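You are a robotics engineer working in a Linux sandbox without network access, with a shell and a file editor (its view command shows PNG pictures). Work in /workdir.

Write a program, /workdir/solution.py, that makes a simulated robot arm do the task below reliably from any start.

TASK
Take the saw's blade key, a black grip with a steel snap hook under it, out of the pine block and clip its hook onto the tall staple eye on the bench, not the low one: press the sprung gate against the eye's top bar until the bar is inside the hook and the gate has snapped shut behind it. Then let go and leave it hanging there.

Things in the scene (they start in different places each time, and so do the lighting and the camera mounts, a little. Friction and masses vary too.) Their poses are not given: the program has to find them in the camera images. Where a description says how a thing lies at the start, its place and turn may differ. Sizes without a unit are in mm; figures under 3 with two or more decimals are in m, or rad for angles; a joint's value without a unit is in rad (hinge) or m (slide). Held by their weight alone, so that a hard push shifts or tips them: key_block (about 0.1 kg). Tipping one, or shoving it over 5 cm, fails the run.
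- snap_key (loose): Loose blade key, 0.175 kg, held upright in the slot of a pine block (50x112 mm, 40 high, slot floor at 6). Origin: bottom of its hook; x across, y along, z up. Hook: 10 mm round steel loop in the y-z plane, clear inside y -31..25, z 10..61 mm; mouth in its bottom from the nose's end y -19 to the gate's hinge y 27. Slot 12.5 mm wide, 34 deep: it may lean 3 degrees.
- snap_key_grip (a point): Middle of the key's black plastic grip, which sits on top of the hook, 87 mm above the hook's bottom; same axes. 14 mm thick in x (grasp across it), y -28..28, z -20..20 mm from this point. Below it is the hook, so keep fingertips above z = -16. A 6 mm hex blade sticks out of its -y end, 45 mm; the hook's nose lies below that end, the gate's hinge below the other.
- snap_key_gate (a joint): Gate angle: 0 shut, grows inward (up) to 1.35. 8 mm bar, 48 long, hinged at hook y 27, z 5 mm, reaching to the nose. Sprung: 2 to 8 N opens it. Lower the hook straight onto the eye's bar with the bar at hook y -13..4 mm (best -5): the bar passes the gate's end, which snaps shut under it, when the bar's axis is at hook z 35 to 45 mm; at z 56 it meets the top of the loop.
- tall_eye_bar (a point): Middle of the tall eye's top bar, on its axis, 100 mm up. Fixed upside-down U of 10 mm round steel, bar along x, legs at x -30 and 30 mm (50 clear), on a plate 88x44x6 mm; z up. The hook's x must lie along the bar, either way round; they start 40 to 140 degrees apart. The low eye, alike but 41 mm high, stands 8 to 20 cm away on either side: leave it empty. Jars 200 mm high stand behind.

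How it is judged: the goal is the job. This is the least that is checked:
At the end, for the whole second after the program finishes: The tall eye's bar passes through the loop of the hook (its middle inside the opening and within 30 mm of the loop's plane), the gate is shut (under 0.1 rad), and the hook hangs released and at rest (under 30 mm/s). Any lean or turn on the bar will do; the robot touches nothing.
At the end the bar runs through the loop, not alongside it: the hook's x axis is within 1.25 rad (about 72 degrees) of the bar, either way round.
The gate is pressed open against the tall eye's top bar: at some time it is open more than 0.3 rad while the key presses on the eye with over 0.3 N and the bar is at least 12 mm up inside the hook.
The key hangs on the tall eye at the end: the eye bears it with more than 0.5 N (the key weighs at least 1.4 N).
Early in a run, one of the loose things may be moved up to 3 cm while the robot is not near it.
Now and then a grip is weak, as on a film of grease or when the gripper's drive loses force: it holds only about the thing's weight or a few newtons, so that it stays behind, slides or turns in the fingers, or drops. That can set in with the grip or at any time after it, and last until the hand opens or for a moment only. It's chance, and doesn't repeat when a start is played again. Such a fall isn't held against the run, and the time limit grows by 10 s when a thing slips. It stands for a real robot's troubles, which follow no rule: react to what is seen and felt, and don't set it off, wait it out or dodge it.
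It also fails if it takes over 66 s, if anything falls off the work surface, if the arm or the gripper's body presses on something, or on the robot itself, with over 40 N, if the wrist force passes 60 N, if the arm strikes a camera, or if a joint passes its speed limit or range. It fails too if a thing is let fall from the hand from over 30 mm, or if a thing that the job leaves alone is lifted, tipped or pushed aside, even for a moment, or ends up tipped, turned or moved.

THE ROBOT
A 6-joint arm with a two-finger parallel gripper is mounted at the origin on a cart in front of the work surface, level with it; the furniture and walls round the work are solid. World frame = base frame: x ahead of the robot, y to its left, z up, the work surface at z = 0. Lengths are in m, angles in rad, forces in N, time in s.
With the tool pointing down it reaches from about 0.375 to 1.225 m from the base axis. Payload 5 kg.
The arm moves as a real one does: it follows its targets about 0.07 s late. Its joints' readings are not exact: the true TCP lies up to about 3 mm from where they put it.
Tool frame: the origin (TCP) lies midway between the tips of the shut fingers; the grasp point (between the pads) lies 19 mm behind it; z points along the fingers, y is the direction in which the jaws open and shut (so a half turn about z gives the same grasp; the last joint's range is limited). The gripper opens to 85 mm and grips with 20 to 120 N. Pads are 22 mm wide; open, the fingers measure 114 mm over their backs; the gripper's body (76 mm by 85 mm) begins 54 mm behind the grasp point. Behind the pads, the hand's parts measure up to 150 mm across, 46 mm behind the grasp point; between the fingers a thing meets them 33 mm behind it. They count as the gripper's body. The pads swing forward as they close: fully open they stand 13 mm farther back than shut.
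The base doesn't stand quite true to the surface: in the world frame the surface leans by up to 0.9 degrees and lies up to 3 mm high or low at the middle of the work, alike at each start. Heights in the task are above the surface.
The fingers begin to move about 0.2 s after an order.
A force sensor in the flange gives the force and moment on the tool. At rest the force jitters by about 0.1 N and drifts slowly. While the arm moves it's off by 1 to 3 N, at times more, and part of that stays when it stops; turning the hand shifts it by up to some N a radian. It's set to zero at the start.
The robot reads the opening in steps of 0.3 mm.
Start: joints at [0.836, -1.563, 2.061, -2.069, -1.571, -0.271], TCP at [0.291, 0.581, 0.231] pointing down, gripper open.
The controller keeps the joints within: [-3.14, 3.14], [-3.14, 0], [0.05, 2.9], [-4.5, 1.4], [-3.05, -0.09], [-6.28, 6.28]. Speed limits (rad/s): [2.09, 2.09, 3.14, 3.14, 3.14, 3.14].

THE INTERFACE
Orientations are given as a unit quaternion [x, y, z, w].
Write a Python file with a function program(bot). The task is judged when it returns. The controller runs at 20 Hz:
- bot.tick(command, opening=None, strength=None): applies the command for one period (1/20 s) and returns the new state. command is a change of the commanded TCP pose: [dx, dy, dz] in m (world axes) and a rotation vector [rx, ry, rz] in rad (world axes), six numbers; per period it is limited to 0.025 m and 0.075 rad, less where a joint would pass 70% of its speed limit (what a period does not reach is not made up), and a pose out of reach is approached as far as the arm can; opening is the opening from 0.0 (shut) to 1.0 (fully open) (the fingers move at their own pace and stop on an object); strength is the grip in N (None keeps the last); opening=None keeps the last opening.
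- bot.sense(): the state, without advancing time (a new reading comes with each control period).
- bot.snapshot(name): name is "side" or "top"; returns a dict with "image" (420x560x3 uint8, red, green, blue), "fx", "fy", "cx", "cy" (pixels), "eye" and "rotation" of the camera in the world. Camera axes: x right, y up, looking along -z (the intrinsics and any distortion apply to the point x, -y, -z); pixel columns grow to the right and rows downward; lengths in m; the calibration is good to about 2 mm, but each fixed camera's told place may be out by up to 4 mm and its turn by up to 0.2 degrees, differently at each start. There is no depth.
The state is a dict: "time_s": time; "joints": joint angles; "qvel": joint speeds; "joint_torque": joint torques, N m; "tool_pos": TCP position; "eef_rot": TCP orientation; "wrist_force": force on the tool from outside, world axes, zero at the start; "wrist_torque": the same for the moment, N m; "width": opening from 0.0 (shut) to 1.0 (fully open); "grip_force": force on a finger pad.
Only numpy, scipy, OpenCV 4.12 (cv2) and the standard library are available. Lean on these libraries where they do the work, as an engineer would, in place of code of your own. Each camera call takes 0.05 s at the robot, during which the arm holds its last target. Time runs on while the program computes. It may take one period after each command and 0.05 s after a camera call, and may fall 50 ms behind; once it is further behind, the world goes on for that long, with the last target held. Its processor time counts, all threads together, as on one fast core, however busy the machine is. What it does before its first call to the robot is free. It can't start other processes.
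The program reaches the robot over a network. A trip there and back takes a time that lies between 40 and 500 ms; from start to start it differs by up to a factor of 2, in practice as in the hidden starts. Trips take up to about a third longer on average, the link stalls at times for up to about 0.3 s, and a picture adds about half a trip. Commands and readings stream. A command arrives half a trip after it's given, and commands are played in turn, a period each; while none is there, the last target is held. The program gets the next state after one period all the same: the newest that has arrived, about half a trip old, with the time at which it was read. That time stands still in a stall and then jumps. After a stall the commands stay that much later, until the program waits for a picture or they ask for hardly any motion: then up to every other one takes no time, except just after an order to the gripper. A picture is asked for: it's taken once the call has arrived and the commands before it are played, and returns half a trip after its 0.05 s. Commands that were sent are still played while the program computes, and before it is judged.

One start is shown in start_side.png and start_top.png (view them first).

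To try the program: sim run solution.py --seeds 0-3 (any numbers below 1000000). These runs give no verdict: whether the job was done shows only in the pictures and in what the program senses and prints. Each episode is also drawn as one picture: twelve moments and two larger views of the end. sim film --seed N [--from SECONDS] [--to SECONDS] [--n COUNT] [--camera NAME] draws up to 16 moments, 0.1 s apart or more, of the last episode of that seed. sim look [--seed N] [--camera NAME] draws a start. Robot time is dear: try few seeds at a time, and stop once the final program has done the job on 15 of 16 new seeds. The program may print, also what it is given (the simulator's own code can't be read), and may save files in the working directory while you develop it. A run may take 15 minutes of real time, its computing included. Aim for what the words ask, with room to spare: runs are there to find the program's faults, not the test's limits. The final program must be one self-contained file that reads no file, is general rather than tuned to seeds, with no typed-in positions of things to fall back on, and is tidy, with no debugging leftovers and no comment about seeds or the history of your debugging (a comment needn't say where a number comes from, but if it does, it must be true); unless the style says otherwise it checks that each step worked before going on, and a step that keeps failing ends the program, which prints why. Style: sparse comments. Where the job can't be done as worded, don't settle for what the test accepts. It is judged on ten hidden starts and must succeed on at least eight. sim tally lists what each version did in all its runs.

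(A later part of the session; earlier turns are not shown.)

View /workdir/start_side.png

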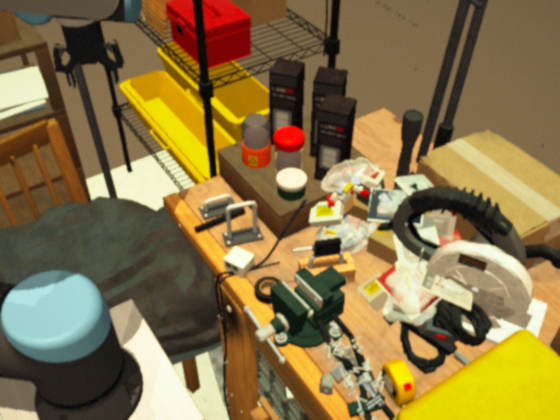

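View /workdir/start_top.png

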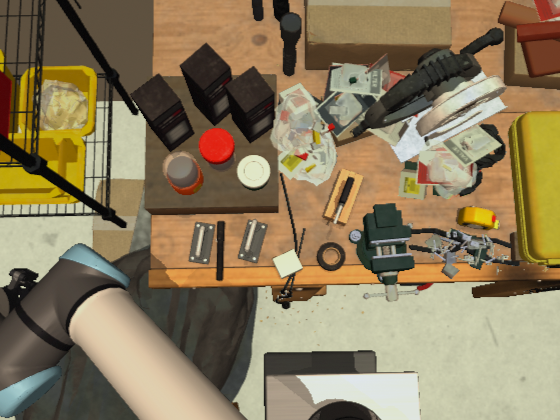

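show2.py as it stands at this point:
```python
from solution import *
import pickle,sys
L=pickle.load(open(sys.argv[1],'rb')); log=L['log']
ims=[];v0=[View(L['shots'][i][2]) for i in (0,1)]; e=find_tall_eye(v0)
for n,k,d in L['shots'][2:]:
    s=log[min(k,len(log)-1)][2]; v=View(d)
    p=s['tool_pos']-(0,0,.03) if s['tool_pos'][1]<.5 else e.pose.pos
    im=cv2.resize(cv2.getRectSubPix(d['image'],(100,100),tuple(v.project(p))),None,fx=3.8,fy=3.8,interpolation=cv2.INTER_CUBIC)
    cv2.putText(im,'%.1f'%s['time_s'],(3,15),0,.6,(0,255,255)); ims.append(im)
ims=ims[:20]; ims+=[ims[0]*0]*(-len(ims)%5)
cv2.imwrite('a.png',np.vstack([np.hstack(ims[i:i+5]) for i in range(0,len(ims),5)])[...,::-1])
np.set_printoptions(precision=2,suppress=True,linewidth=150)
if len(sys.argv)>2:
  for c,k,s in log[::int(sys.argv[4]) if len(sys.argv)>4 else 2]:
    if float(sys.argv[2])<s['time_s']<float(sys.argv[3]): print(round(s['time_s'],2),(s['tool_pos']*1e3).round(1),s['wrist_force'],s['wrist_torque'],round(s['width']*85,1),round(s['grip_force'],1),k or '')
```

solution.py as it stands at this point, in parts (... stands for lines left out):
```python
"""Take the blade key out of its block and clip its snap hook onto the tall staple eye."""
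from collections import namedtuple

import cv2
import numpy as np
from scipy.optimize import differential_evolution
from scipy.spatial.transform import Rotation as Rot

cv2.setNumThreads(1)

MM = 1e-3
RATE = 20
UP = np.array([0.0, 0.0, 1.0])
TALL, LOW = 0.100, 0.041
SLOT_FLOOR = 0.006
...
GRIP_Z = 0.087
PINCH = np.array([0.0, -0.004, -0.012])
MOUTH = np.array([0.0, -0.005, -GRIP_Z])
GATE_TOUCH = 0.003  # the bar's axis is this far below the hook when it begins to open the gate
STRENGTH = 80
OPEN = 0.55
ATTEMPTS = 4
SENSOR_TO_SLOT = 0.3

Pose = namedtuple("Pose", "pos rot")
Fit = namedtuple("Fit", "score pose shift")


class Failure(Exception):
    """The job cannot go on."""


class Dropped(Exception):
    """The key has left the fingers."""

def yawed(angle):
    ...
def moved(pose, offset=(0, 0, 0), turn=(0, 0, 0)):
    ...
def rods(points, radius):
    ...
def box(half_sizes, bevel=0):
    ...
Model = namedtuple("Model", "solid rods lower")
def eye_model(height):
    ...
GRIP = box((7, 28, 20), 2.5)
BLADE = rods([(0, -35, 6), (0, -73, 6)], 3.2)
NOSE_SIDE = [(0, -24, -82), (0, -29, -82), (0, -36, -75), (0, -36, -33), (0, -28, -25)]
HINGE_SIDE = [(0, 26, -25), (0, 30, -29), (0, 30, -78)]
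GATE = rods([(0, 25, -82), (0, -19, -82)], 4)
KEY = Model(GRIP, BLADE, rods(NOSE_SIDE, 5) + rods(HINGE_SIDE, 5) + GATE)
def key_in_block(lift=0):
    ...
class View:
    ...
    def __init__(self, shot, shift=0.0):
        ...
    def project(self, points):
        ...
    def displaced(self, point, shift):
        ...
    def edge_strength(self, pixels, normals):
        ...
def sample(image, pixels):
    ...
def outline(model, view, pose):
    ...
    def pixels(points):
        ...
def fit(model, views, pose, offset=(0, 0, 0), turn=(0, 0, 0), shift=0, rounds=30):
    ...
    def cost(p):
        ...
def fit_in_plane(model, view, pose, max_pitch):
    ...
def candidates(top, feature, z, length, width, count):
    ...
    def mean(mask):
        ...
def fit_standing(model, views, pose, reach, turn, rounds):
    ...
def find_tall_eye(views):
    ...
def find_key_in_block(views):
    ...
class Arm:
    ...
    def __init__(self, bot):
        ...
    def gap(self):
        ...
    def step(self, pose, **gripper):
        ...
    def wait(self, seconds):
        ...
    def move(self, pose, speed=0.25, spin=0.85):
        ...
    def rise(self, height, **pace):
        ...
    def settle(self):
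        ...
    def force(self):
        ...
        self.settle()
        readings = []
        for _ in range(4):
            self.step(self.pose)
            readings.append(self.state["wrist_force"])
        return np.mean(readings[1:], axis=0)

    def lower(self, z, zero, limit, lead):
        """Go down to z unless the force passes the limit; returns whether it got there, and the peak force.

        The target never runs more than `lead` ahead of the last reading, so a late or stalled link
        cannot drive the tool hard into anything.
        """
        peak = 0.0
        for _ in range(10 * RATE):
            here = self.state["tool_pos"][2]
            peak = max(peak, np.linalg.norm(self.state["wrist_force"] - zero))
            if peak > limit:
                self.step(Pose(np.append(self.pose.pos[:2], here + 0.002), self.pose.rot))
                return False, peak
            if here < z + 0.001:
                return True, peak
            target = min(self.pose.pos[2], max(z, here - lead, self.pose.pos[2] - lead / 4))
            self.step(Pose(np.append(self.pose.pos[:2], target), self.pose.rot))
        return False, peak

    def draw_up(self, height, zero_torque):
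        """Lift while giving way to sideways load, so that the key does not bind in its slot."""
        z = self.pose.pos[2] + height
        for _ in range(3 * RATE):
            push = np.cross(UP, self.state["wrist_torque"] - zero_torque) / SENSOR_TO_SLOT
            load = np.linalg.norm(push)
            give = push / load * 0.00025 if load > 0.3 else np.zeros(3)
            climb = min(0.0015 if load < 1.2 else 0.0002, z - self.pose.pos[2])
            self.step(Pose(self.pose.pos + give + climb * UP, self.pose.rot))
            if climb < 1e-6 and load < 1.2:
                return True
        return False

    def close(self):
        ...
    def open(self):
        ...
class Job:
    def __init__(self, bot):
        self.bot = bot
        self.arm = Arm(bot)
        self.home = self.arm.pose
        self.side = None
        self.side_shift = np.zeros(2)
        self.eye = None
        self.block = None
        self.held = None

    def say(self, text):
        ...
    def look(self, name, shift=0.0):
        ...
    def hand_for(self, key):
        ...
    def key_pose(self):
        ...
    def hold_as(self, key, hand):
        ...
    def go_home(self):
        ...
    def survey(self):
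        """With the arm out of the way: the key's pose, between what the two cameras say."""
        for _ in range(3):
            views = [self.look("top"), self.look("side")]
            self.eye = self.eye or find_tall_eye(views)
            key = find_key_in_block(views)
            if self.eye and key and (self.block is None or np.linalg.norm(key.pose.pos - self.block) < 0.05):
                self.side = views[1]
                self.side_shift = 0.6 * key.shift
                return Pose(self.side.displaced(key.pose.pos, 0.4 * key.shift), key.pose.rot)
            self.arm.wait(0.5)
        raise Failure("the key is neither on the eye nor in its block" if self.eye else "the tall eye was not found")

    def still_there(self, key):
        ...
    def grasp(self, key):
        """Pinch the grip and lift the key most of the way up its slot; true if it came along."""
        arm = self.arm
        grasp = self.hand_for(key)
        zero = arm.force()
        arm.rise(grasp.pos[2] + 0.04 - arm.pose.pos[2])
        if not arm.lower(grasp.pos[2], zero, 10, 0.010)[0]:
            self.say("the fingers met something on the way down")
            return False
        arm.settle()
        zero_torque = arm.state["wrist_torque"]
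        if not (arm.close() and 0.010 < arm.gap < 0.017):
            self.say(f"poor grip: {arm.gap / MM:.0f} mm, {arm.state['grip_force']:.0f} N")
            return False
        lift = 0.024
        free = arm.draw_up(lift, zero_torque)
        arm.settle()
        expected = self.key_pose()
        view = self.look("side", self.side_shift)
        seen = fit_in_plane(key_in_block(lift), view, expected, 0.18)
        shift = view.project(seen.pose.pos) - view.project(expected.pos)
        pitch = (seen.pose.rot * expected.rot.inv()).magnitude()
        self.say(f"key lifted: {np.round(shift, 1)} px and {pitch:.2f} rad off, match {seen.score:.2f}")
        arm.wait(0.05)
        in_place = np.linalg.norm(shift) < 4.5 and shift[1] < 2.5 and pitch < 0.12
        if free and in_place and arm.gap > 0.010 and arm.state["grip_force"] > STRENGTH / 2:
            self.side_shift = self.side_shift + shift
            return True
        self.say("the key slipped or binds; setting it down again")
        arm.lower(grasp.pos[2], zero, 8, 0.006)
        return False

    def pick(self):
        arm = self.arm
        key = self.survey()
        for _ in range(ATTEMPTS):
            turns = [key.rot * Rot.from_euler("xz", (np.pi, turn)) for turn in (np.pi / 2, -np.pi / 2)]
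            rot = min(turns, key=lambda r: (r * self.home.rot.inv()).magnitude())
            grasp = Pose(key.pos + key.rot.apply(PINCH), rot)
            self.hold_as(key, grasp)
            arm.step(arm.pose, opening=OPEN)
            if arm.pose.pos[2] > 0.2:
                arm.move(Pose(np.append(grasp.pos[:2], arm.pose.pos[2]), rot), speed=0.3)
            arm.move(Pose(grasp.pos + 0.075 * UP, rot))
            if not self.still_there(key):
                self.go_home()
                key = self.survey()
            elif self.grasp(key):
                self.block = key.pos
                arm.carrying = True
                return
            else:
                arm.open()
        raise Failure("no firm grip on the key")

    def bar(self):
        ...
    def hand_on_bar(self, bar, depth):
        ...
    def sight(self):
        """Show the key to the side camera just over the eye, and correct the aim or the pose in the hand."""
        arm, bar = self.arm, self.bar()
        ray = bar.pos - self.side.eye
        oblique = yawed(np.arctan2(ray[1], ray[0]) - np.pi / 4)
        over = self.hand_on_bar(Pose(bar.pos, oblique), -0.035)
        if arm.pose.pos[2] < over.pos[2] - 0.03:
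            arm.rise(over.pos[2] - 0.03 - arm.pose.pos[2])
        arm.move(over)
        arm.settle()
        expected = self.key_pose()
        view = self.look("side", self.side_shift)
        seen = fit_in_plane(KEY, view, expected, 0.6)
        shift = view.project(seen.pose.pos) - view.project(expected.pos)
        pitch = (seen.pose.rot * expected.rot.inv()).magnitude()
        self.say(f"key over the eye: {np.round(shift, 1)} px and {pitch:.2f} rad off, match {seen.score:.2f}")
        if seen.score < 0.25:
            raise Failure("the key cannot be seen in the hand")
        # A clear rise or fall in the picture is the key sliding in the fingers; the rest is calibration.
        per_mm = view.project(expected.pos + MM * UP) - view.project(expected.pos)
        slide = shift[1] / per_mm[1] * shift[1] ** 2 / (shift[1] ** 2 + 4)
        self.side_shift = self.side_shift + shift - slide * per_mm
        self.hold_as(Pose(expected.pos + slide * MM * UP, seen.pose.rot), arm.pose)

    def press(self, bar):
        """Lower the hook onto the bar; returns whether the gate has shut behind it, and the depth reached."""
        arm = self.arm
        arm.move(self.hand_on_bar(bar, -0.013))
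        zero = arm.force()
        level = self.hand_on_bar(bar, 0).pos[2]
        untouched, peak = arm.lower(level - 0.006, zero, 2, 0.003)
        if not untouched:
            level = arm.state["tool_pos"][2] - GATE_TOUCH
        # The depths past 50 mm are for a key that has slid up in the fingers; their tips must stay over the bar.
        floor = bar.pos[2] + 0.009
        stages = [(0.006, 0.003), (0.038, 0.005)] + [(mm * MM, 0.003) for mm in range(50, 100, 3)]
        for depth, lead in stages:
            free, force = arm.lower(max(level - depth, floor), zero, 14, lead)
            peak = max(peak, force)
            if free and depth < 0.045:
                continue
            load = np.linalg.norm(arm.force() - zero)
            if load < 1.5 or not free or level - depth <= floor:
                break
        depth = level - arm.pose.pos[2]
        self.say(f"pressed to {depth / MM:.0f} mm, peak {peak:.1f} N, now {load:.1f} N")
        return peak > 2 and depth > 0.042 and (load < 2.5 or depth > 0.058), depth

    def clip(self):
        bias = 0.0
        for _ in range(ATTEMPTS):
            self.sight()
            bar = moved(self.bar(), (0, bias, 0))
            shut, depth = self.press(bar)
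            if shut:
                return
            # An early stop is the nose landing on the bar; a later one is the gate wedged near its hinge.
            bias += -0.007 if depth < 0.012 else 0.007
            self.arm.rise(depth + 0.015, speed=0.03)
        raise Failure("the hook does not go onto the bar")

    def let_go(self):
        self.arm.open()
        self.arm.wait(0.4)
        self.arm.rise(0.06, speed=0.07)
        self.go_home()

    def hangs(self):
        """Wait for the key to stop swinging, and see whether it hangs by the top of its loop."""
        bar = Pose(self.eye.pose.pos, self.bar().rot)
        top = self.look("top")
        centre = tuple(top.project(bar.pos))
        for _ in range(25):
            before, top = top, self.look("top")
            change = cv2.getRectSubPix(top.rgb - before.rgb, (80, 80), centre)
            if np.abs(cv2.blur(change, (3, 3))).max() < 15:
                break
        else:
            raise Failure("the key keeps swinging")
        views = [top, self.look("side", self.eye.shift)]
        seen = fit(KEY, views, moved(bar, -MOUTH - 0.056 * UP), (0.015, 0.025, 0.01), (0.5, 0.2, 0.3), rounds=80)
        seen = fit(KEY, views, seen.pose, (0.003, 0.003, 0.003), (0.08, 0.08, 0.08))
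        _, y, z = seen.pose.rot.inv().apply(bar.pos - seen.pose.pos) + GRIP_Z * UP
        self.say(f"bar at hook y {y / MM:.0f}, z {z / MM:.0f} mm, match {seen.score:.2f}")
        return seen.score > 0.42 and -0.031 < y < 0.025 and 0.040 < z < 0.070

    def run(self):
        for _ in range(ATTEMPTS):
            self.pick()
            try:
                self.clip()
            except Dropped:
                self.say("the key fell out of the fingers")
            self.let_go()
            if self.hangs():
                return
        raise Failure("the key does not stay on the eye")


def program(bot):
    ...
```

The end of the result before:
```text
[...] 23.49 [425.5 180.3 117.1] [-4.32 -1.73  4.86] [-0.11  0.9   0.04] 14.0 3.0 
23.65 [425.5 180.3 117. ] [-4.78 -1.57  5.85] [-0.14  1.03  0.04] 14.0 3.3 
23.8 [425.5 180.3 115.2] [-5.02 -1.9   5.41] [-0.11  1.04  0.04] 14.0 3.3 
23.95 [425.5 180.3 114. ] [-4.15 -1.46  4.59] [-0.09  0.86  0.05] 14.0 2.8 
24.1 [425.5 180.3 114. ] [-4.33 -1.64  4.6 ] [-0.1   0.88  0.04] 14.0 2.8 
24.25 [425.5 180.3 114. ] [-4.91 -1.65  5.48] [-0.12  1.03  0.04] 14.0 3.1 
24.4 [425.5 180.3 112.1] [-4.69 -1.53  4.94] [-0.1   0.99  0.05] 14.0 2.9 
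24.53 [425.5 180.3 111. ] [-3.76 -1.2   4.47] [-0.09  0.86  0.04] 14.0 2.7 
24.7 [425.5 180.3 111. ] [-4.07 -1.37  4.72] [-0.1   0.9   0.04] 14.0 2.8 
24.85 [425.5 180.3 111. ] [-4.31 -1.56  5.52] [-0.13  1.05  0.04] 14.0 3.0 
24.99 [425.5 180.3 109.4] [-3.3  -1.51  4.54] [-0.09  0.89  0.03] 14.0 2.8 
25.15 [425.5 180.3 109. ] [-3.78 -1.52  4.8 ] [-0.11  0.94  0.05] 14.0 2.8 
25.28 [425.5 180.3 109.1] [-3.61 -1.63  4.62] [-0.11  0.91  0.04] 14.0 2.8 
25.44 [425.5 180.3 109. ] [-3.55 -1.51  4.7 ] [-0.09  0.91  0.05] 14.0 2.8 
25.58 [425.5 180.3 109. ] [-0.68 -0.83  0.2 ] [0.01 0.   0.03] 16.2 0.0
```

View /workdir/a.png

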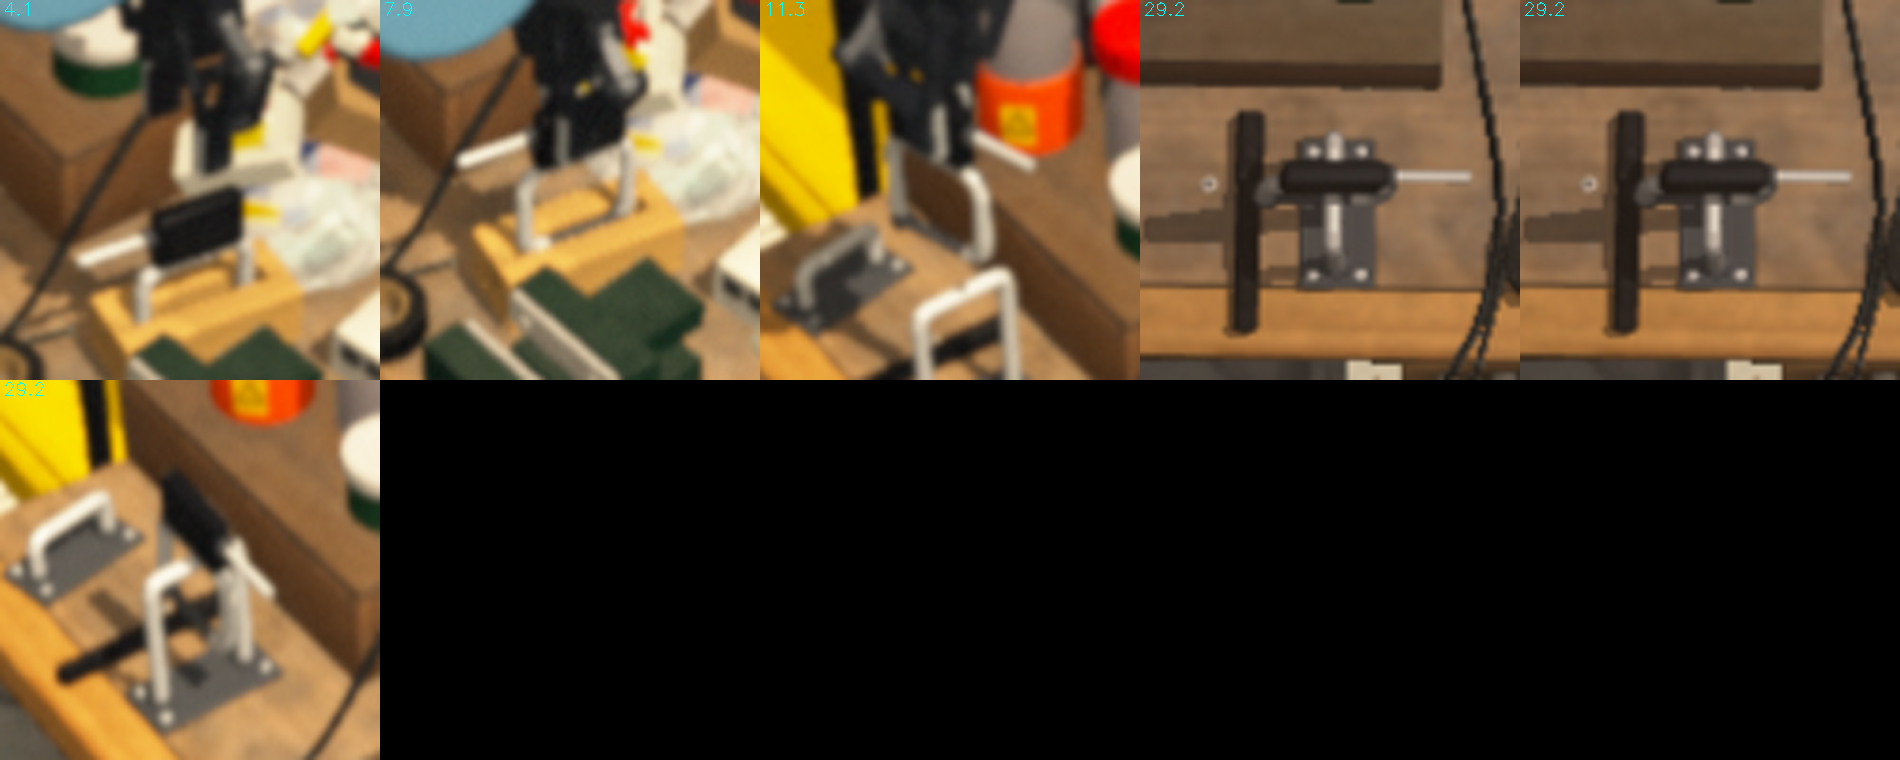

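```bash
cd /workdir; python3 - <<'E'
s=open('solution.py').read()
def between(a,b,new):
    global s
    i=s.index(a); j=s.index(b,i); s=s[:i]+new+s[j:]
between("    def lower(","    def draw_up(",'''    def feel(self, z, zero, limit, lead):
        """Go up or down to z unless the load passes the limit; returns whether it got there, and the loads.

        The target never runs more than `lead` ahead of the last reading, so a late or stalled link
        cannot drive the tool hard into anything. On the way up only a downward pull counts.
        """
        way = np.sign(z - self.pose.pos[2])
        loads = []
        for _ in range(10 * RATE):
            force = self.state["wrist_force"] - zero
            loads.append(np.linalg.norm(force) if way < 0 else -force[2])
            ahead = way * (self.pose.pos[2] - self.state["tool_pos"][2])
            left = way * (z - self.pose.pos[2])
            if loads[-1] > limit:
                self.step(Pose(self.pose.pos - way * (ahead + 0.002) * UP, self.pose.rot))
                break
            if ahead + left < 0.001:
                return True, loads
            self.step(Pose(self.pose.pos + way * max(0.0, min(left, lead - ahead, lead / 4)) * UP, self.pose.rot))
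        return False, loads

''')
s=s.replace("arm.lower(","arm.feel(")
s=s.replace('''    def pick(self):
        arm = self.arm
        key = self.survey()
''','''    def pick(self, key):
        arm = self.arm
''')
s=s.replace('''                self.block = key.pos
''','''                self.slot = Pose(np.append(self.key_pose().pos[:2], key.pos[2]), key.rot)
''')
s=s.replace("self.block is None or np.linalg.norm(key.pose.pos - self.block)","self.slot is None or np.linalg.norm(key.pose.pos - self.slot.pos)").replace("self.block = None","self.slot = None")
s=s.replace('''        if seen.score < 0.25:
            raise Failure("the key cannot be seen in the hand")
''','''        if seen.score < 0.33:
            raise Failure("the key cannot be seen in the hand")
''')
between("    def press(","    def let_go(",'''    def press(self, bar):
        """Lower the hook onto the bar. Unless the outcome is SHUT, the key is lifted clear again."""
        arm = self.arm
        arm.move(self.hand_on_bar(bar, -0.013))
        zero = arm.force()
        level = self.hand_on_bar(bar, 0).pos[2]
        if not arm.feel(level - 0.006, zero, 2, 0.003)[0]:
            level = arm.state["tool_pos"][2] - GATE_TOUCH
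        outcome = self.push_through(level, bar.pos[2] + 0.009, zero)
        self.say(f"pressed {(level - arm.pose.pos[2]) / MM:.0f} mm: {outcome.value}")
        if outcome is Press.SHUT or arm.feel(level + 0.015, zero, 7, 0.003)[0]:
            return outcome
        if level - arm.pose.pos[2] > 0.028:
            raise Failure("the hook is stuck on the bar")
        self.say("the hook does not lift off, so the gate is shut under the bar")
        arm.feel(level - 0.048, zero, 5, 0.003)
        return Press.SHUT

    def push_through(self, level, floor, zero):
        """Follow the gate's resistance down to its snap; `level` is the TCP height at depth zero."""
        def push(depth, lead):
            return self.arm.feel(max(level - depth, floor), zero, 14, lead)

        if not push(0.006, 0.003)[0]:
            return Press.ON_NOSE
        free, loads = push(0.028, 0.005)
        if not free:
            return Press.WEDGED
        if np.median(loads) < 2.5:
            return Press.SOFT
        # Past 50 mm is for a key that has slid up in the fingers, whose tips must stay above `floor`.
        for depth in (0.040, *np.arange(0.050, 0.1, 0.003)):
            free, loads = push(depth, 0.005 if depth < 0.045 else 0.003)
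            if free and depth < 0.045:
                continue
            eased = np.convolve(np.array(loads) < 1.5, np.ones(4)).max() == 4
            if eased or np.linalg.norm(self.arm.force() - zero) < 1.5:
                return Press.SHUT if level - self.arm.pose.pos[2] > 0.040 else Press.WEDGED
            if not free:
                return Press.WEDGED
            if level - depth <= floor:
                break
        return Press.SOFT

    def regrip(self):
        """Stand the key in its slot again and take a new grip, if the slot lets it in."""
        arm = self.arm
        seated = self.hand_for(self.slot)
        arm.move(Pose(seated.pos + 0.11 * UP, seated.rot), speed=0.2)
        arm.rise(-0.065)
        arm.feel(seated.pos[2] - 0.002, arm.force(), 6, 0.004)
        if arm.pose.pos[2] < seated.pos[2] + 0.012:
            arm.open()
            self.pick(self.slot)

    def clip(self):
        bias = 0.0
        for _ in range(ATTEMPTS):
            self.sight()
            outcome = self.press(moved(self.bar(), (0, bias, 0)))
            if outcome is Press.SHUT:
                return
            if outcome is Press.SOFT:
                self.sight()
                self.regrip()
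            else:
                bias += -0.007 if outcome is Press.ON_NOSE else 0.007
        raise Failure("the hook does not go onto the bar")

''')
between("        seen = fit(KEY, views, moved(bar","        _, y, z =",'''        # The key balances upright, or swings round until the bar lies in a top corner of the loop.
        rests = [moved(moved(bar, turn=(pitch, 0, 0)), (0, -y, GRIP_Z - 0.056))
                 for pitch, y in ((0, MOUTH[1]), (1.15, 0.02), (-1.1, -0.025))]
        fits = [fit(KEY, views, rest, (0.018, 0.02, 0.01), (0.4, 0.2, 0.3), rounds=70) for rest in rests]
        seen = fit(KEY, views, max(fits, key=lambda f: f.score).pose, (0.003,) * 3, (0.08,) * 3)
''')
s=s.replace("            self.pick()\n","            self.pick(self.survey())\n")
s=s.replace("from collections import namedtuple\n","from collections import namedtuple\nfrom enum import Enum\n")
s=s.replace('''class Failure(''','''class Press(Enum):
    SHUT = "the gate gave way and snapped shut"
    ON_NOSE = "the nose landed on the bar"
    WEDGED = "the gate wedged near its hinge"
    SOFT = "the key gave way in the fingers"


class Failure(''')
open('solution.py','w').write(s)
E
cat > t6.py <<'E'
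import solution as S, pickle,glob,numpy as np,time
for f in sorted(glob.glob('logs/r*')):
    L=pickle.load(open(f,'rb')); sh=L['shots']; last={n:d for n,k,d in sh}
    if sum(n=='top' for n,k,d in sh)<2: continue
    class B:
        def sense(s): return L['log'][0][2]
        def snapshot(s,n): return last[n]
    j=S.Job(B()); v=[S.View(x[2]) for x in sh[:2]]; j.eye=S.find_tall_eye(v); j.side=v[1]; print(f,end=''); r=j.hangs(); 
    if not r: print('   NO')
E
python3 t6.py
cat > f_c.py <<'E'

_p=Job.press; N={'p':0}
def press(self,bar):
    N['p']+=1; a=self.arm
    if N['p']==1:
        a.move(self.hand_on_bar(bar,-.013)); o=.15
        for i in range(45):
            a.step(a.pose,opening=o); a.wait(.4); g=a.state['grip_force']; print(round(g,1),end=' | ')
            if g<WEAK: break
            o+=min(.004,max(.00004,(g-WEAK)/7000))
        print()
    return _p(self,bar)
Job.press=press
E
cat > f_e.py <<'E'

# fault: first press is cut short as SOFT; second is clipped but reported as doubtful
_p=Job.push_through; N={'p':0}
def pt(self,*a):
    N['p']+=1
    if N['p']==1: return Press.SOFT
    _p(self,*a); return Press.WEDGED
Job.push_through=pt
E
(cat solution.py f_c.py; echo WEAK=1.35; cat rec_tail.py) > dev_c.py; cat solution.py f_e.py rec_tail.py > dev_e.py; sim run dev_c.py --seeds 30 & sim run dev_e.py --seeds 31; wait; sim tally | tail -3
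```

```text
logs/r126164.pkl  1.1 s: bar at hook y -5, z 55 mm, match 0.48
logs/r139395.pkl  0.8 s: bar at hook y -10, z 57 mm, match 0.48
logs/r143004.pkl  0.9 s: bar at hook y -3, z 57 mm, match 0.59
logs/r143004b.pkl  1.2 s: bar at hook y -11, z 61 mm, match 0.59
logs/r432200.pkl  0.8 s: bar at hook y -8, z 56 mm, match 0.57
logs/r453027.pkl  1.2 s: bar at hook y -10, z 58 mm, match 0.56
logs/r465830.pkl  1.2 s: bar at hook y -3, z 58 mm, match 0.58
logs/r494533.pkl  1.0 s: bar at hook y -10, z 60 mm, match 0.54
logs/r516236.pkl  1.3 s: bar at hook y -2, z 57 mm, match 0.54
logs/r525484.pkl  1.1 s: bar at hook y 0, z 55 mm, match 0.52
logs/r549299.pkl  1.1 s: bar at hook y -4, z 56 mm, match 0.48
logs/r549924.pkl  1.5 s: bar at hook y -7, z 56 mm, match 0.46
logs/r559070.pkl  1.0 s: bar at hook y -4, z 56 mm, match 0.46
logs/r631152.pkl  1.1 s: bar at hook y -3, z 57 mm, match 0.56
logs/r701064.pkl  1.3 s: bar at hook y -7, z 57 mm, match 0.54
logs/r713124.pkl  1.0 s: bar at hook y -5, z 57 mm, match 0.58
logs/r759097.pkl  1.1 s: bar at hook y -4, z 56 mm, match 0.52
logs/r769406b.pkl  1.0 s: bar at hook y 22, z 56 mm, match 0.54
logs/r791166.pkl  0.9 s: bar at hook y -8, z 53 mm, match 0.55
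logs/r803600.pkl  1.4 s: bar at hook y 43, z 67 mm, match 0.33
   NO
logs/r803600b.pkl  0.9 s: bar at hook y 2, z 59 mm, match 0.48
logs/r915602.pkl  1.3 s: bar at hook y -4, z 56 mm, match 0.55
logs/r924631.pkl  1.1 s: bar at hook y 8, z 53 mm, match 0.56
logs/r954981.pkl  0.9 s: bar at hook y 2, z 57 mm, match 0.54
logs/r980168.pkl  1.0 s: bar at hook y -5, z 57 mm, match 0.53
seed 30: ran (41.25 s, 1.36 s of it while the program computed)
  peaks (forces smoothed over 0.04 s; joint_speed as a share of its limit): {'wrist_N': 3.64, 'joint_speed': 0.48}
  printed:
      4.0 s: key seen 0.2 px from its place, match 0.57
      7.8 s: key lifted: [-0.7 -0.1] px and 0.03 rad off, match 0.52
     11.2 s: key over the eye: [-3.2  0.2] px and 0.01 rad off, match 0.52
    72.7 | 47.8 | 28.8 | 9.7 | 3.7 | 2.1 | 1.6 | 1.4 | 1.1 | 
     20.1 s: pressed 28 mm: the key gave way in the fingers
     24.9 s: key over the eye: [ 2.9 12.1] px and 0.04 rad off, match 0.51
     33.0 s: key seen 14.1 px from its place, match 0.29
     39.8 s: stopped: the key is neither on the eye nor in its block
    logs/r803600bb.pkl
seed 30 drawn, picture: /workdir/pics/film_42_30.png
1 run
seed 31: ran (48.25 s, 0.92 s of it while the program computed)
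  peaks (forces smoothed over 0.04 s; joint_speed as a share of its limit): {'wrist_N': 42.68, 'joint_speed': 0.48}
  printed:
      4.2 s: key seen 0.2 px from its place, match 0.51
      8.3 s: key lifted: [-0.6 -0.6] px and 0.02 rad off, match 0.42
     11.3 s: key over the eye: [-0.9  0.5] px and 0.02 rad off, match 0.44
     13.4 s: pressed -6 mm: the key gave way in the fingers
     15.3 s: key over the eye: [-0.2 -0.1] px and 0.00 rad off, match 0.43
     23.4 s: key seen 1.3 px from its place, match 0.51
     27.8 s: key lifted: [ 1.2 -1. ] px and 0.02 rad off, match 0.42
     30.6 s: key over the eye: [-1.1  0.9] px and 0.03 rad off, match 0.44
     37.6 s: pressed 50 mm: the gate wedged near its hinge
     41.8 s: the hook does not lift off, so the gate is shut under the bar
     45.7 s: bar at hook y -3, z 56 mm, match 0.55
     45.7 s: the key hangs on the tall eye
    logs/r303374b.pkl
seed 31 drawn, picture: /workdir/pics/film_43_31.png
1 run
version 14, dev_c.py: 1 runs, on seeds 30; peak wrist force 4 N, highest fall 20 mm, largest shift of a thing to be left alone 1 mm
version 15, dev_e.py: 1 runs, on seeds 31; peak wrist force 43 N, highest fall 29 mm, largest shift of a thing to be left alone 0 mm
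The program as it stands hasn't run.
```

```bash
cd /workdir; python3 show2.py logs/r303374b.pkl 17.5 23.5 3; echo; python3 show2.py logs/r303374b.pkl 40.3 43.5 2; cp a.png b.png;  python3 show2.py logs/r803600bb.pkl 16 33 8
```

View /workdir/b.png

View /workdir/a.png

```text
17.51 [521.5 -35.6 191.3] [ 1.34 -2.69 -2.73] [-0.1  -0.12  0.05] 12.9 77.9 
17.68 [522.9 -38.1 189.4] [ 0.8  -2.18 -0.41] [-0.02 -0.09  0.03] 12.9 78.0 
17.83 [523.  -38.2 171.5] [ 1.31 -2.34  0.43] [-0.01 -0.07  0.05] 12.9 78.0 
17.98 [522.7 -38.  144.8] [ 0.58 -1.46 -2.54] [-0.01 -0.08  0.05] 12.9 77.9 
18.12 [522.3 -37.9 127.9] [ 1.15 -2.8  -4.3 ] [-0.   -0.04  0.06] 12.9 77.9 
18.28 [522.5 -38.  125.8] [ 0.71 -1.74 -1.91] [-0.   -0.08  0.04] 12.9 78.0 
18.43 [522.7 -38.  126. ] [ 0.7  -1.84 -2.01] [ 0.01 -0.08  0.03] 12.9 78.0 
18.59 [522.7 -38.  126. ] [ 0.66 -1.8  -1.8 ] [ 0.   -0.05  0.03] 12.9 77.9 
18.72 [522.7 -38.  124.3] [ 1.13 -1.48 -1.62] [ 0.   -0.05  0.03] 12.9 78.0 
18.88 [522.6 -38.  121.8] [ 0.77 -1.89 -1.6 ] [-0.   -0.05  0.03] 12.9 77.9 
19.02 [522.7 -38.  120.5] [ 1.07 -2.3  -1.91] [-0.01 -0.07  0.04] 12.9 77.9 
19.18 [522.6 -38.  117.6] [ 0.77 -2.77 -2.13] [-0.01 -0.05  0.05] 12.9 77.9 
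19.34 [522.7 -38.  116.1] [ 1.07 -2.32 -1.46] [-0.01 -0.05  0.05] 12.9 77.9 
19.48 [522.6 -38.  113.7] [ 0.5  -2.31 -2.18] [-0.01 -0.07  0.04] 12.9 77.9 
19.64 [522.7 -38.  111.8] [ 1.18 -2.4  -2.62] [-0.01 -0.06  0.04] 12.9 77.9 
19.78 [522.7 -38.  109.5] [ 1.37 -2.72 -2.17] [-0.01 -0.08  0.05] 12.9 78.0 
19.93 [522.7 -38.  107.8] [ 1.18 -2.56 -2.45] [ 0.01 -0.07  0.05] 12.9 77.9 
20.08 [522.6 -38.  105.4] [ 1.58 -2.41 -2.16] [ 0.   -0.08  0.04] 12.9 78.0 
20.24 [522.6 -38.  103.6] [ 1.19 -2.58 -1.3 ] [-0.   -0.06  0.03] 12.9 78.0 
20.37 [522.7 -38.  101.6] [ 1.15 -2.26 -1.8 ] [-0.01 -0.1   0.08] 12.9 78.0 
20.53 [522.7 -38.   99.4] [ 1.47 -2.21 -1.96] [ 0.   -0.12  0.07] 12.9 78.0 
20.69 [522.7 -38.   97.2] [ 1.5  -1.98 -1.84] [ 0.05 -0.27  0.1 ] 12.9 78.0 
20.84 [522.8 -38.   95.2] [ 2.16 -1.76 -1.67] [ 0.17 -0.47  0.06] 12.9 78.0 
20.95 [522.8 -38.   93.7] [ 2.52 -1.32 -1.45] [ 0.19 -0.56  0.03] 12.9 78.1 
21.13 [522.9 -38.   91.2] [ 3.1  -1.39 -1.69] [ 0.18 -0.59  0.03] 12.9 78.1 
21.23 [522.9 -38.1  90.1] [ 2.52 -1.6  -1.83] [ 0.17 -0.61  0.01] 12.9 78.1 
21.44 [522.9 -38.   87.3] [ 3.13 -1.34 -1.53] [ 0.21 -0.68  0.05] 12.9 78.0 
21.57 [522.9 -38.   85.9] [ 2.39 -1.42 -1.05] [ 0.18 -0.56  0.01] 12.9 78.1 
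21.74 [522.9 -38.   83.2] [ 2.85 -1.22 -1.37] [ 0.2  -0.73  0.02] 12.9 78.2 
21.88 [522.9 -38.1  81.7] [ 1.11 -1.65  2.93] [ 0.17 -0.18  0.06] 12.9 78.7 
22.04 [523.8 -38.8  80.6] [-14.93  -3.19  40.96] [0.09 4.59 0.18] 12.9 84.7 {'opening': 0.55}
22.18 [523.3 -38.4  81.4] [ 1.84 -1.4  -4.2 ] [ 0.11 -0.58  0.07] 12.9 78.3 
22.33 [523.  -38.1  83.2] [ 3.83 -1.75 -1.93] [ 0.24 -0.9   0.02] 12.9 78.4 
22.48 [522.8 -38.1  83.1] [ 0.92 -2.61  0.11] [-0.02 -0.04  0.04] 29.9 0.0 
22.62 [522.8 -38.1  83.1] [ 0.92 -2.66 -0.3 ] [-0.   -0.05  0.04] 46.7 0.0 
22.78 [522.8 -38.1  83.1] [ 0.97 -2.54 -0.11] [-0.01 -0.06  0.05] 46.7 0.0 
22.94 [522.5 -37.9  90.5] [ 1.4  -2.5  -1.63] [-0.   -0.07  0.04] 46.7 0.0 
23.06 [522.7 -38.  109.7] [ 0.86 -2.64  0.05] [-0.01 -0.04  0.03] 46.7 0.0 
23.23 [523.2 -38.1 143.5] [ 1.38 -2.16  0.17] [-0.03 -0.03  0.05] 46.7 0.0 
23.39 [523.4 -38.1 156.2] [ 1.27 -2.76 -0.22] [-0.03 -0.02  0.05] 46.7 0.0 

40.37 [427.7 153.  150.7] [-2.1   0.8  -2.82] [ 0.09  0.01 -0.04] 12.9 81.3 
40.48 [427.7 153.  152. ] [-1.84  0.91 -2.17] [ 0.09  0.01 -0.04] 12.9 81.3 
40.57 [427.7 153.  152.8] [-1.72  0.99 -2.67] [ 0.09  0.02 -0.04] 12.9 81.3 
40.65 [427.7 153.  153.4] [-1.77  1.14 -2.71] [ 0.08  0.01 -0.04] 12.9 81.3 
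40.78 [427.7 153.  154.9] [-1.92  0.53 -2.83] [ 0.1   0.02 -0.04] 12.9 81.3 
40.88 [427.7 153.  155.7] [-1.52  0.58 -3.22] [ 0.1   0.02 -0.04] 12.9 81.3 
40.96 [427.7 153.  156.2] [-1.39  0.49 -3.14] [ 0.1   0.02 -0.03] 12.9 81.3 
41.08 [427.7 153.  157.5] [-1.81  0.44 -2.78] [ 0.1   0.03 -0.03] 12.9 81.3 
41.18 [427.7 153.  158.6] [-1.74  0.89 -2.72] [ 0.09  0.02 -0.04] 12.9 81.3 
41.27 [427.7 153.  159.1] [-1.78  0.93 -3.2 ] [ 0.1   0.01 -0.03] 12.9 81.3 
41.38 [427.7 153.  160.3] [-1.85  0.97 -2.91] [ 0.08  0.01 -0.04] 12.9 81.3 
41.48 [427.7 153.  161.4] [-1.97  1.06 -2.78] [ 0.09  0.01 -0.03] 12.9 81.3 
41.57 [427.7 153.  162. ] [-1.77  0.81 -2.5 ] [ 0.08  0.01 -0.03] 12.9 81.3 
41.67 [427.6 153.  163. ] [-0.04  1.15 -8.53] [ 0.17 -0.47 -0.02] 12.9 80.4 
41.77 [427.3 153.  163.6] [  3.07   1.48 -18.03] [ 0.33 -1.59  0.  ] 12.9 78.9 
41.88 [427. 153. 164.] [  5.76   1.61 -25.09] [ 0.42 -2.54  0.02] 12.9 77.9 {'opening': 0.55}
41.97 [426.9 153.  163.6] [  3.96   1.53 -13.93] [ 0.19 -2.06 -0.  ] 12.9 80.8 
42.08 [426.9 153.  164. ] [  2.6    1.19 -25.8 ] [ 0.36 -1.54 -0.01] 12.9 78.7 
42.16 [426.7 153.  164.1] [  4.49   1.05 -26.24] [ 0.3  -2.18  0.  ] 12.9 78.6 
42.27 [427.3 153.  164.9] [-1.98  0.57  0.57] [ 0.06 -0.02 -0.04] 21.0 0.0 
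42.38 [427.9 153.  165.5] [-2.23  0.96  0.14] [ 0.07  0.02 -0.05] 37.2 0.0 
42.48 [427.9 153.  165.6] [-2.23  1.12 -0.09] [ 0.06  0.02 -0.04] 46.7 0.0 
42.58 [427.9 153.  165.6] [-2.18  0.98  0.08] [ 0.06  0.03 -0.05] 46.7 0.0 
42.67 [427.9 153.  165.6] [-2.09  0.98  0.12] [ 0.06  0.03 -0.05] 46.7 0.0 
42.75 [427.9 153.  165.6] [-2.24  0.99 -0.02] [ 0.06  0.04 -0.04] 46.7 0.0 
42.86 [427.9 153.  165.6] [-2.21  1.03  0.12] [ 0.07  0.02 -0.05] 46.7 0.0 
42.97 [427.9 153.  165.6] [-2.23  0.92  0.16] [ 0.06  0.03 -0.05] 46.7 0.0 
43.08 [427.8 153.  165.7] [-2.18  1.04 -0.19] [ 0.06  0.02 -0.04] 46.7 0.0 
43.18 [427.7 153.  167.9] [-2.14  0.11 -0.66] [ 0.07  0.02 -0.02] 46.7 0.0 
43.27 [427.7 153.  172.9] [-1.69  1.3  -1.13] [ 0.07  0.01 -0.03] 46.7 0.0 
43.38 [427.8 153.  180.9] [-2.03 -0.15 -0.89] [ 0.08  0.02 -0.03] 46.7 0.0 
43.41 [427.8 153.  184. ] [-2.06  1.66 -0.91] [ 0.07  0.01 -0.03] 46.7 0.0 
16.38 [425.4 180.  188.1] [-1.76 -0.91  0.34] [0.04 0.11 0.04] 14.0 1.4 
16.79 [425.4 180.1 184.7] [-1.94 -0.59  1.5 ] [0.06 0.18 0.03] 14.0 1.7 
17.2 [425.5 180.  180. ] [-1.9  -1.44  1.99] [-0.16  0.19  0.03] 14.0 2.2 
17.6 [425.7 180.1 180.4] [-1.8  -0.41  2.48] [0.1  0.37 0.03] 14.0 3.4 
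18.0 [425.6 180.  176. ] [-1.78 -1.67  3.05] [-0.22  0.25  0.03] 14.0 2.9 
18.39 [425.5 180.  172.6] [-1.1  -1.11  1.63] [-0.03 -0.07  0.04] 14.0 1.3 
18.77 [425.5 180.  169.7] [-1.22 -0.83  2.31] [-0.05 -0.02  0.03] 14.0 1.4 
19.2 [425.6 180.  163.9] [-1.54 -1.47  2.94] [-0.04  0.15  0.03] 14.0 1.6 
19.59 [425.6 180.  156.9] [-1.46 -1.38  3.08] [-0.05  0.17  0.04] 14.0 1.7 
20.0 [425.6 180.  149.9] [-1.79 -1.58  3.08] [-0.07  0.12  0.05] 14.0 1.8 
20.39 [425.5 180.  148.8] [-0.9  -0.4   2.52] [0.01 0.07 0.01] 14.0 1.7 
20.77 [425.5 180.1 153.2] [-0.79 -0.94  1.53] [0.07 0.04 0.04] 14.0 1.5 
21.2 [425.5 180.  157.8] [-0.83 -0.73  0.06] [ 0.07 -0.09  0.03] 14.0 1.4 
21.6 [425.3 180.  162.1] [-1.26 -0.74 -2.2 ] [ 0.04 -0.06  0.03] 14.0 1.1 
21.97 [425.3 180.  165.8] [-0.89 -0.82 -2.44] [ 0.04 -0.09  0.04] 14.0 1.1 
22.38 [425.3 180.  170.3] [-1.28 -0.65 -2.04] [ 0.04 -0.04  0.03] 14.0 1.1 
22.77 [425.3 180.  174.1] [-1.14 -1.31 -2.08] [ 0.03 -0.08  0.05] 14.0 1.1 
23.2 [425.3 180.  178.5] [-1.24 -0.83 -2.12] [ 0.04 -0.08  0.04] 14.0 1.0 
23.6 [425.3 180.  182.6] [-1.46 -0.84 -1.66] [ 0.04 -0.06  0.03] 14.0 0.8 
23.99 [425.3 180.  186.7] [-1.35 -0.98 -1.34] [ 0.03 -0.06  0.04] 14.0 0.7 
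24.4 [425.4 180.  190.5] [-1.52 -1.08 -1.29] [ 0.04 -0.03  0.04] 14.0 0.6 
24.8 [425.4 180.  209.3] [-0.9  -1.39  0.9 ] [ 0.05 -0.03  0.05] 14.0 0.3 
25.49 [426.1 178.2 210.2] [-1.65 -0.79 -0.69] [ 0.07 -0.    0.05] 14.0 0.3 
25.89 [435.  161.3 211.4] [-2.39 -0.84 -0.4 ] [ 0.06 -0.04  0.02] 14.0 0.0 
26.28 [452.1 128.7 213.8] [-0.86 -1.22  0.99] [ 0.05 -0.04 -0.01] 14.0 0.0 
26.69 [473.9  87.4 216.8] [ 0.82  0.69 -0.42] [-0.   -0.08 -0.03] 14.0 0.0 
27.09 [493.3  50.5 219.4] [1.53 0.37 0.28] [-0.03 -0.07 -0.07] 14.0 0.0 
27.49 [505.5  27.3 221.1] [2.97 0.84 0.38] [-0.07 -0.08 -0.11] 14.0 0.0 
27.89 [508.3  22.5 211.8] [ 2.86 -0.89  1.25] [-0.01 -0.06 -0.11] 14.0 0.0 
28.29 [507.6  22.7 156.8] [ 2.96  0.51 -0.65] [-0.01 -0.07 -0.11] 14.0 0.0 
28.69 [507.9  22.6 156.3] [2.62 0.36 0.44] [ 0.   -0.06 -0.12] 14.0 0.0 
29.08 [507.9  22.6 150.4] [ 3.24 -0.09  0.08] [-0.03 -0.07 -0.11] 14.0 0.0 
29.49 [507.9  22.7 144.2] [2.56 0.28 0.11] [-0.02 -0.06 -0.11] 14.0 0.0 
29.89 [507.9  22.6 138.3] [ 2.61 -0.34 -0.36] [-0.02 -0.07 -0.1 ] 14.0 0.0 
30.29 [507.9  22.6 132.2] [3.12 0.55 0.02] [-0.01 -0.06 -0.13] 14.0 0.0 
30.68 [507.9  22.6 126.4] [ 3.31 -0.04  0.59] [-0.01 -0.05 -0.13] 14.0 0.0 
31.09 [507.9  22.6 120.2] [3.32 0.22 0.25] [-0.   -0.05 -0.11] 14.0 0.0 
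31.49 [507.9  22.6 114.4] [3.29 0.63 0.47] [-0.02 -0.05 -0.13] 14.0 0.0 
31.89 [507.9  22.6 109.4] [ 2.86  0.25 -0.08] [-0.03 -0.06 -0.1 ] 14.0 0.0 
32.28 [507.9  22.6 109.4] [ 2.78  0.35 -0.02] [-0.02 -0.05 -0.12] 33.3 0.0 
32.69 [507.7  22.7 114. ] [ 3.16  0.4  -1.35] [-0.04 -0.07 -0.12] 46.7 0.0
```

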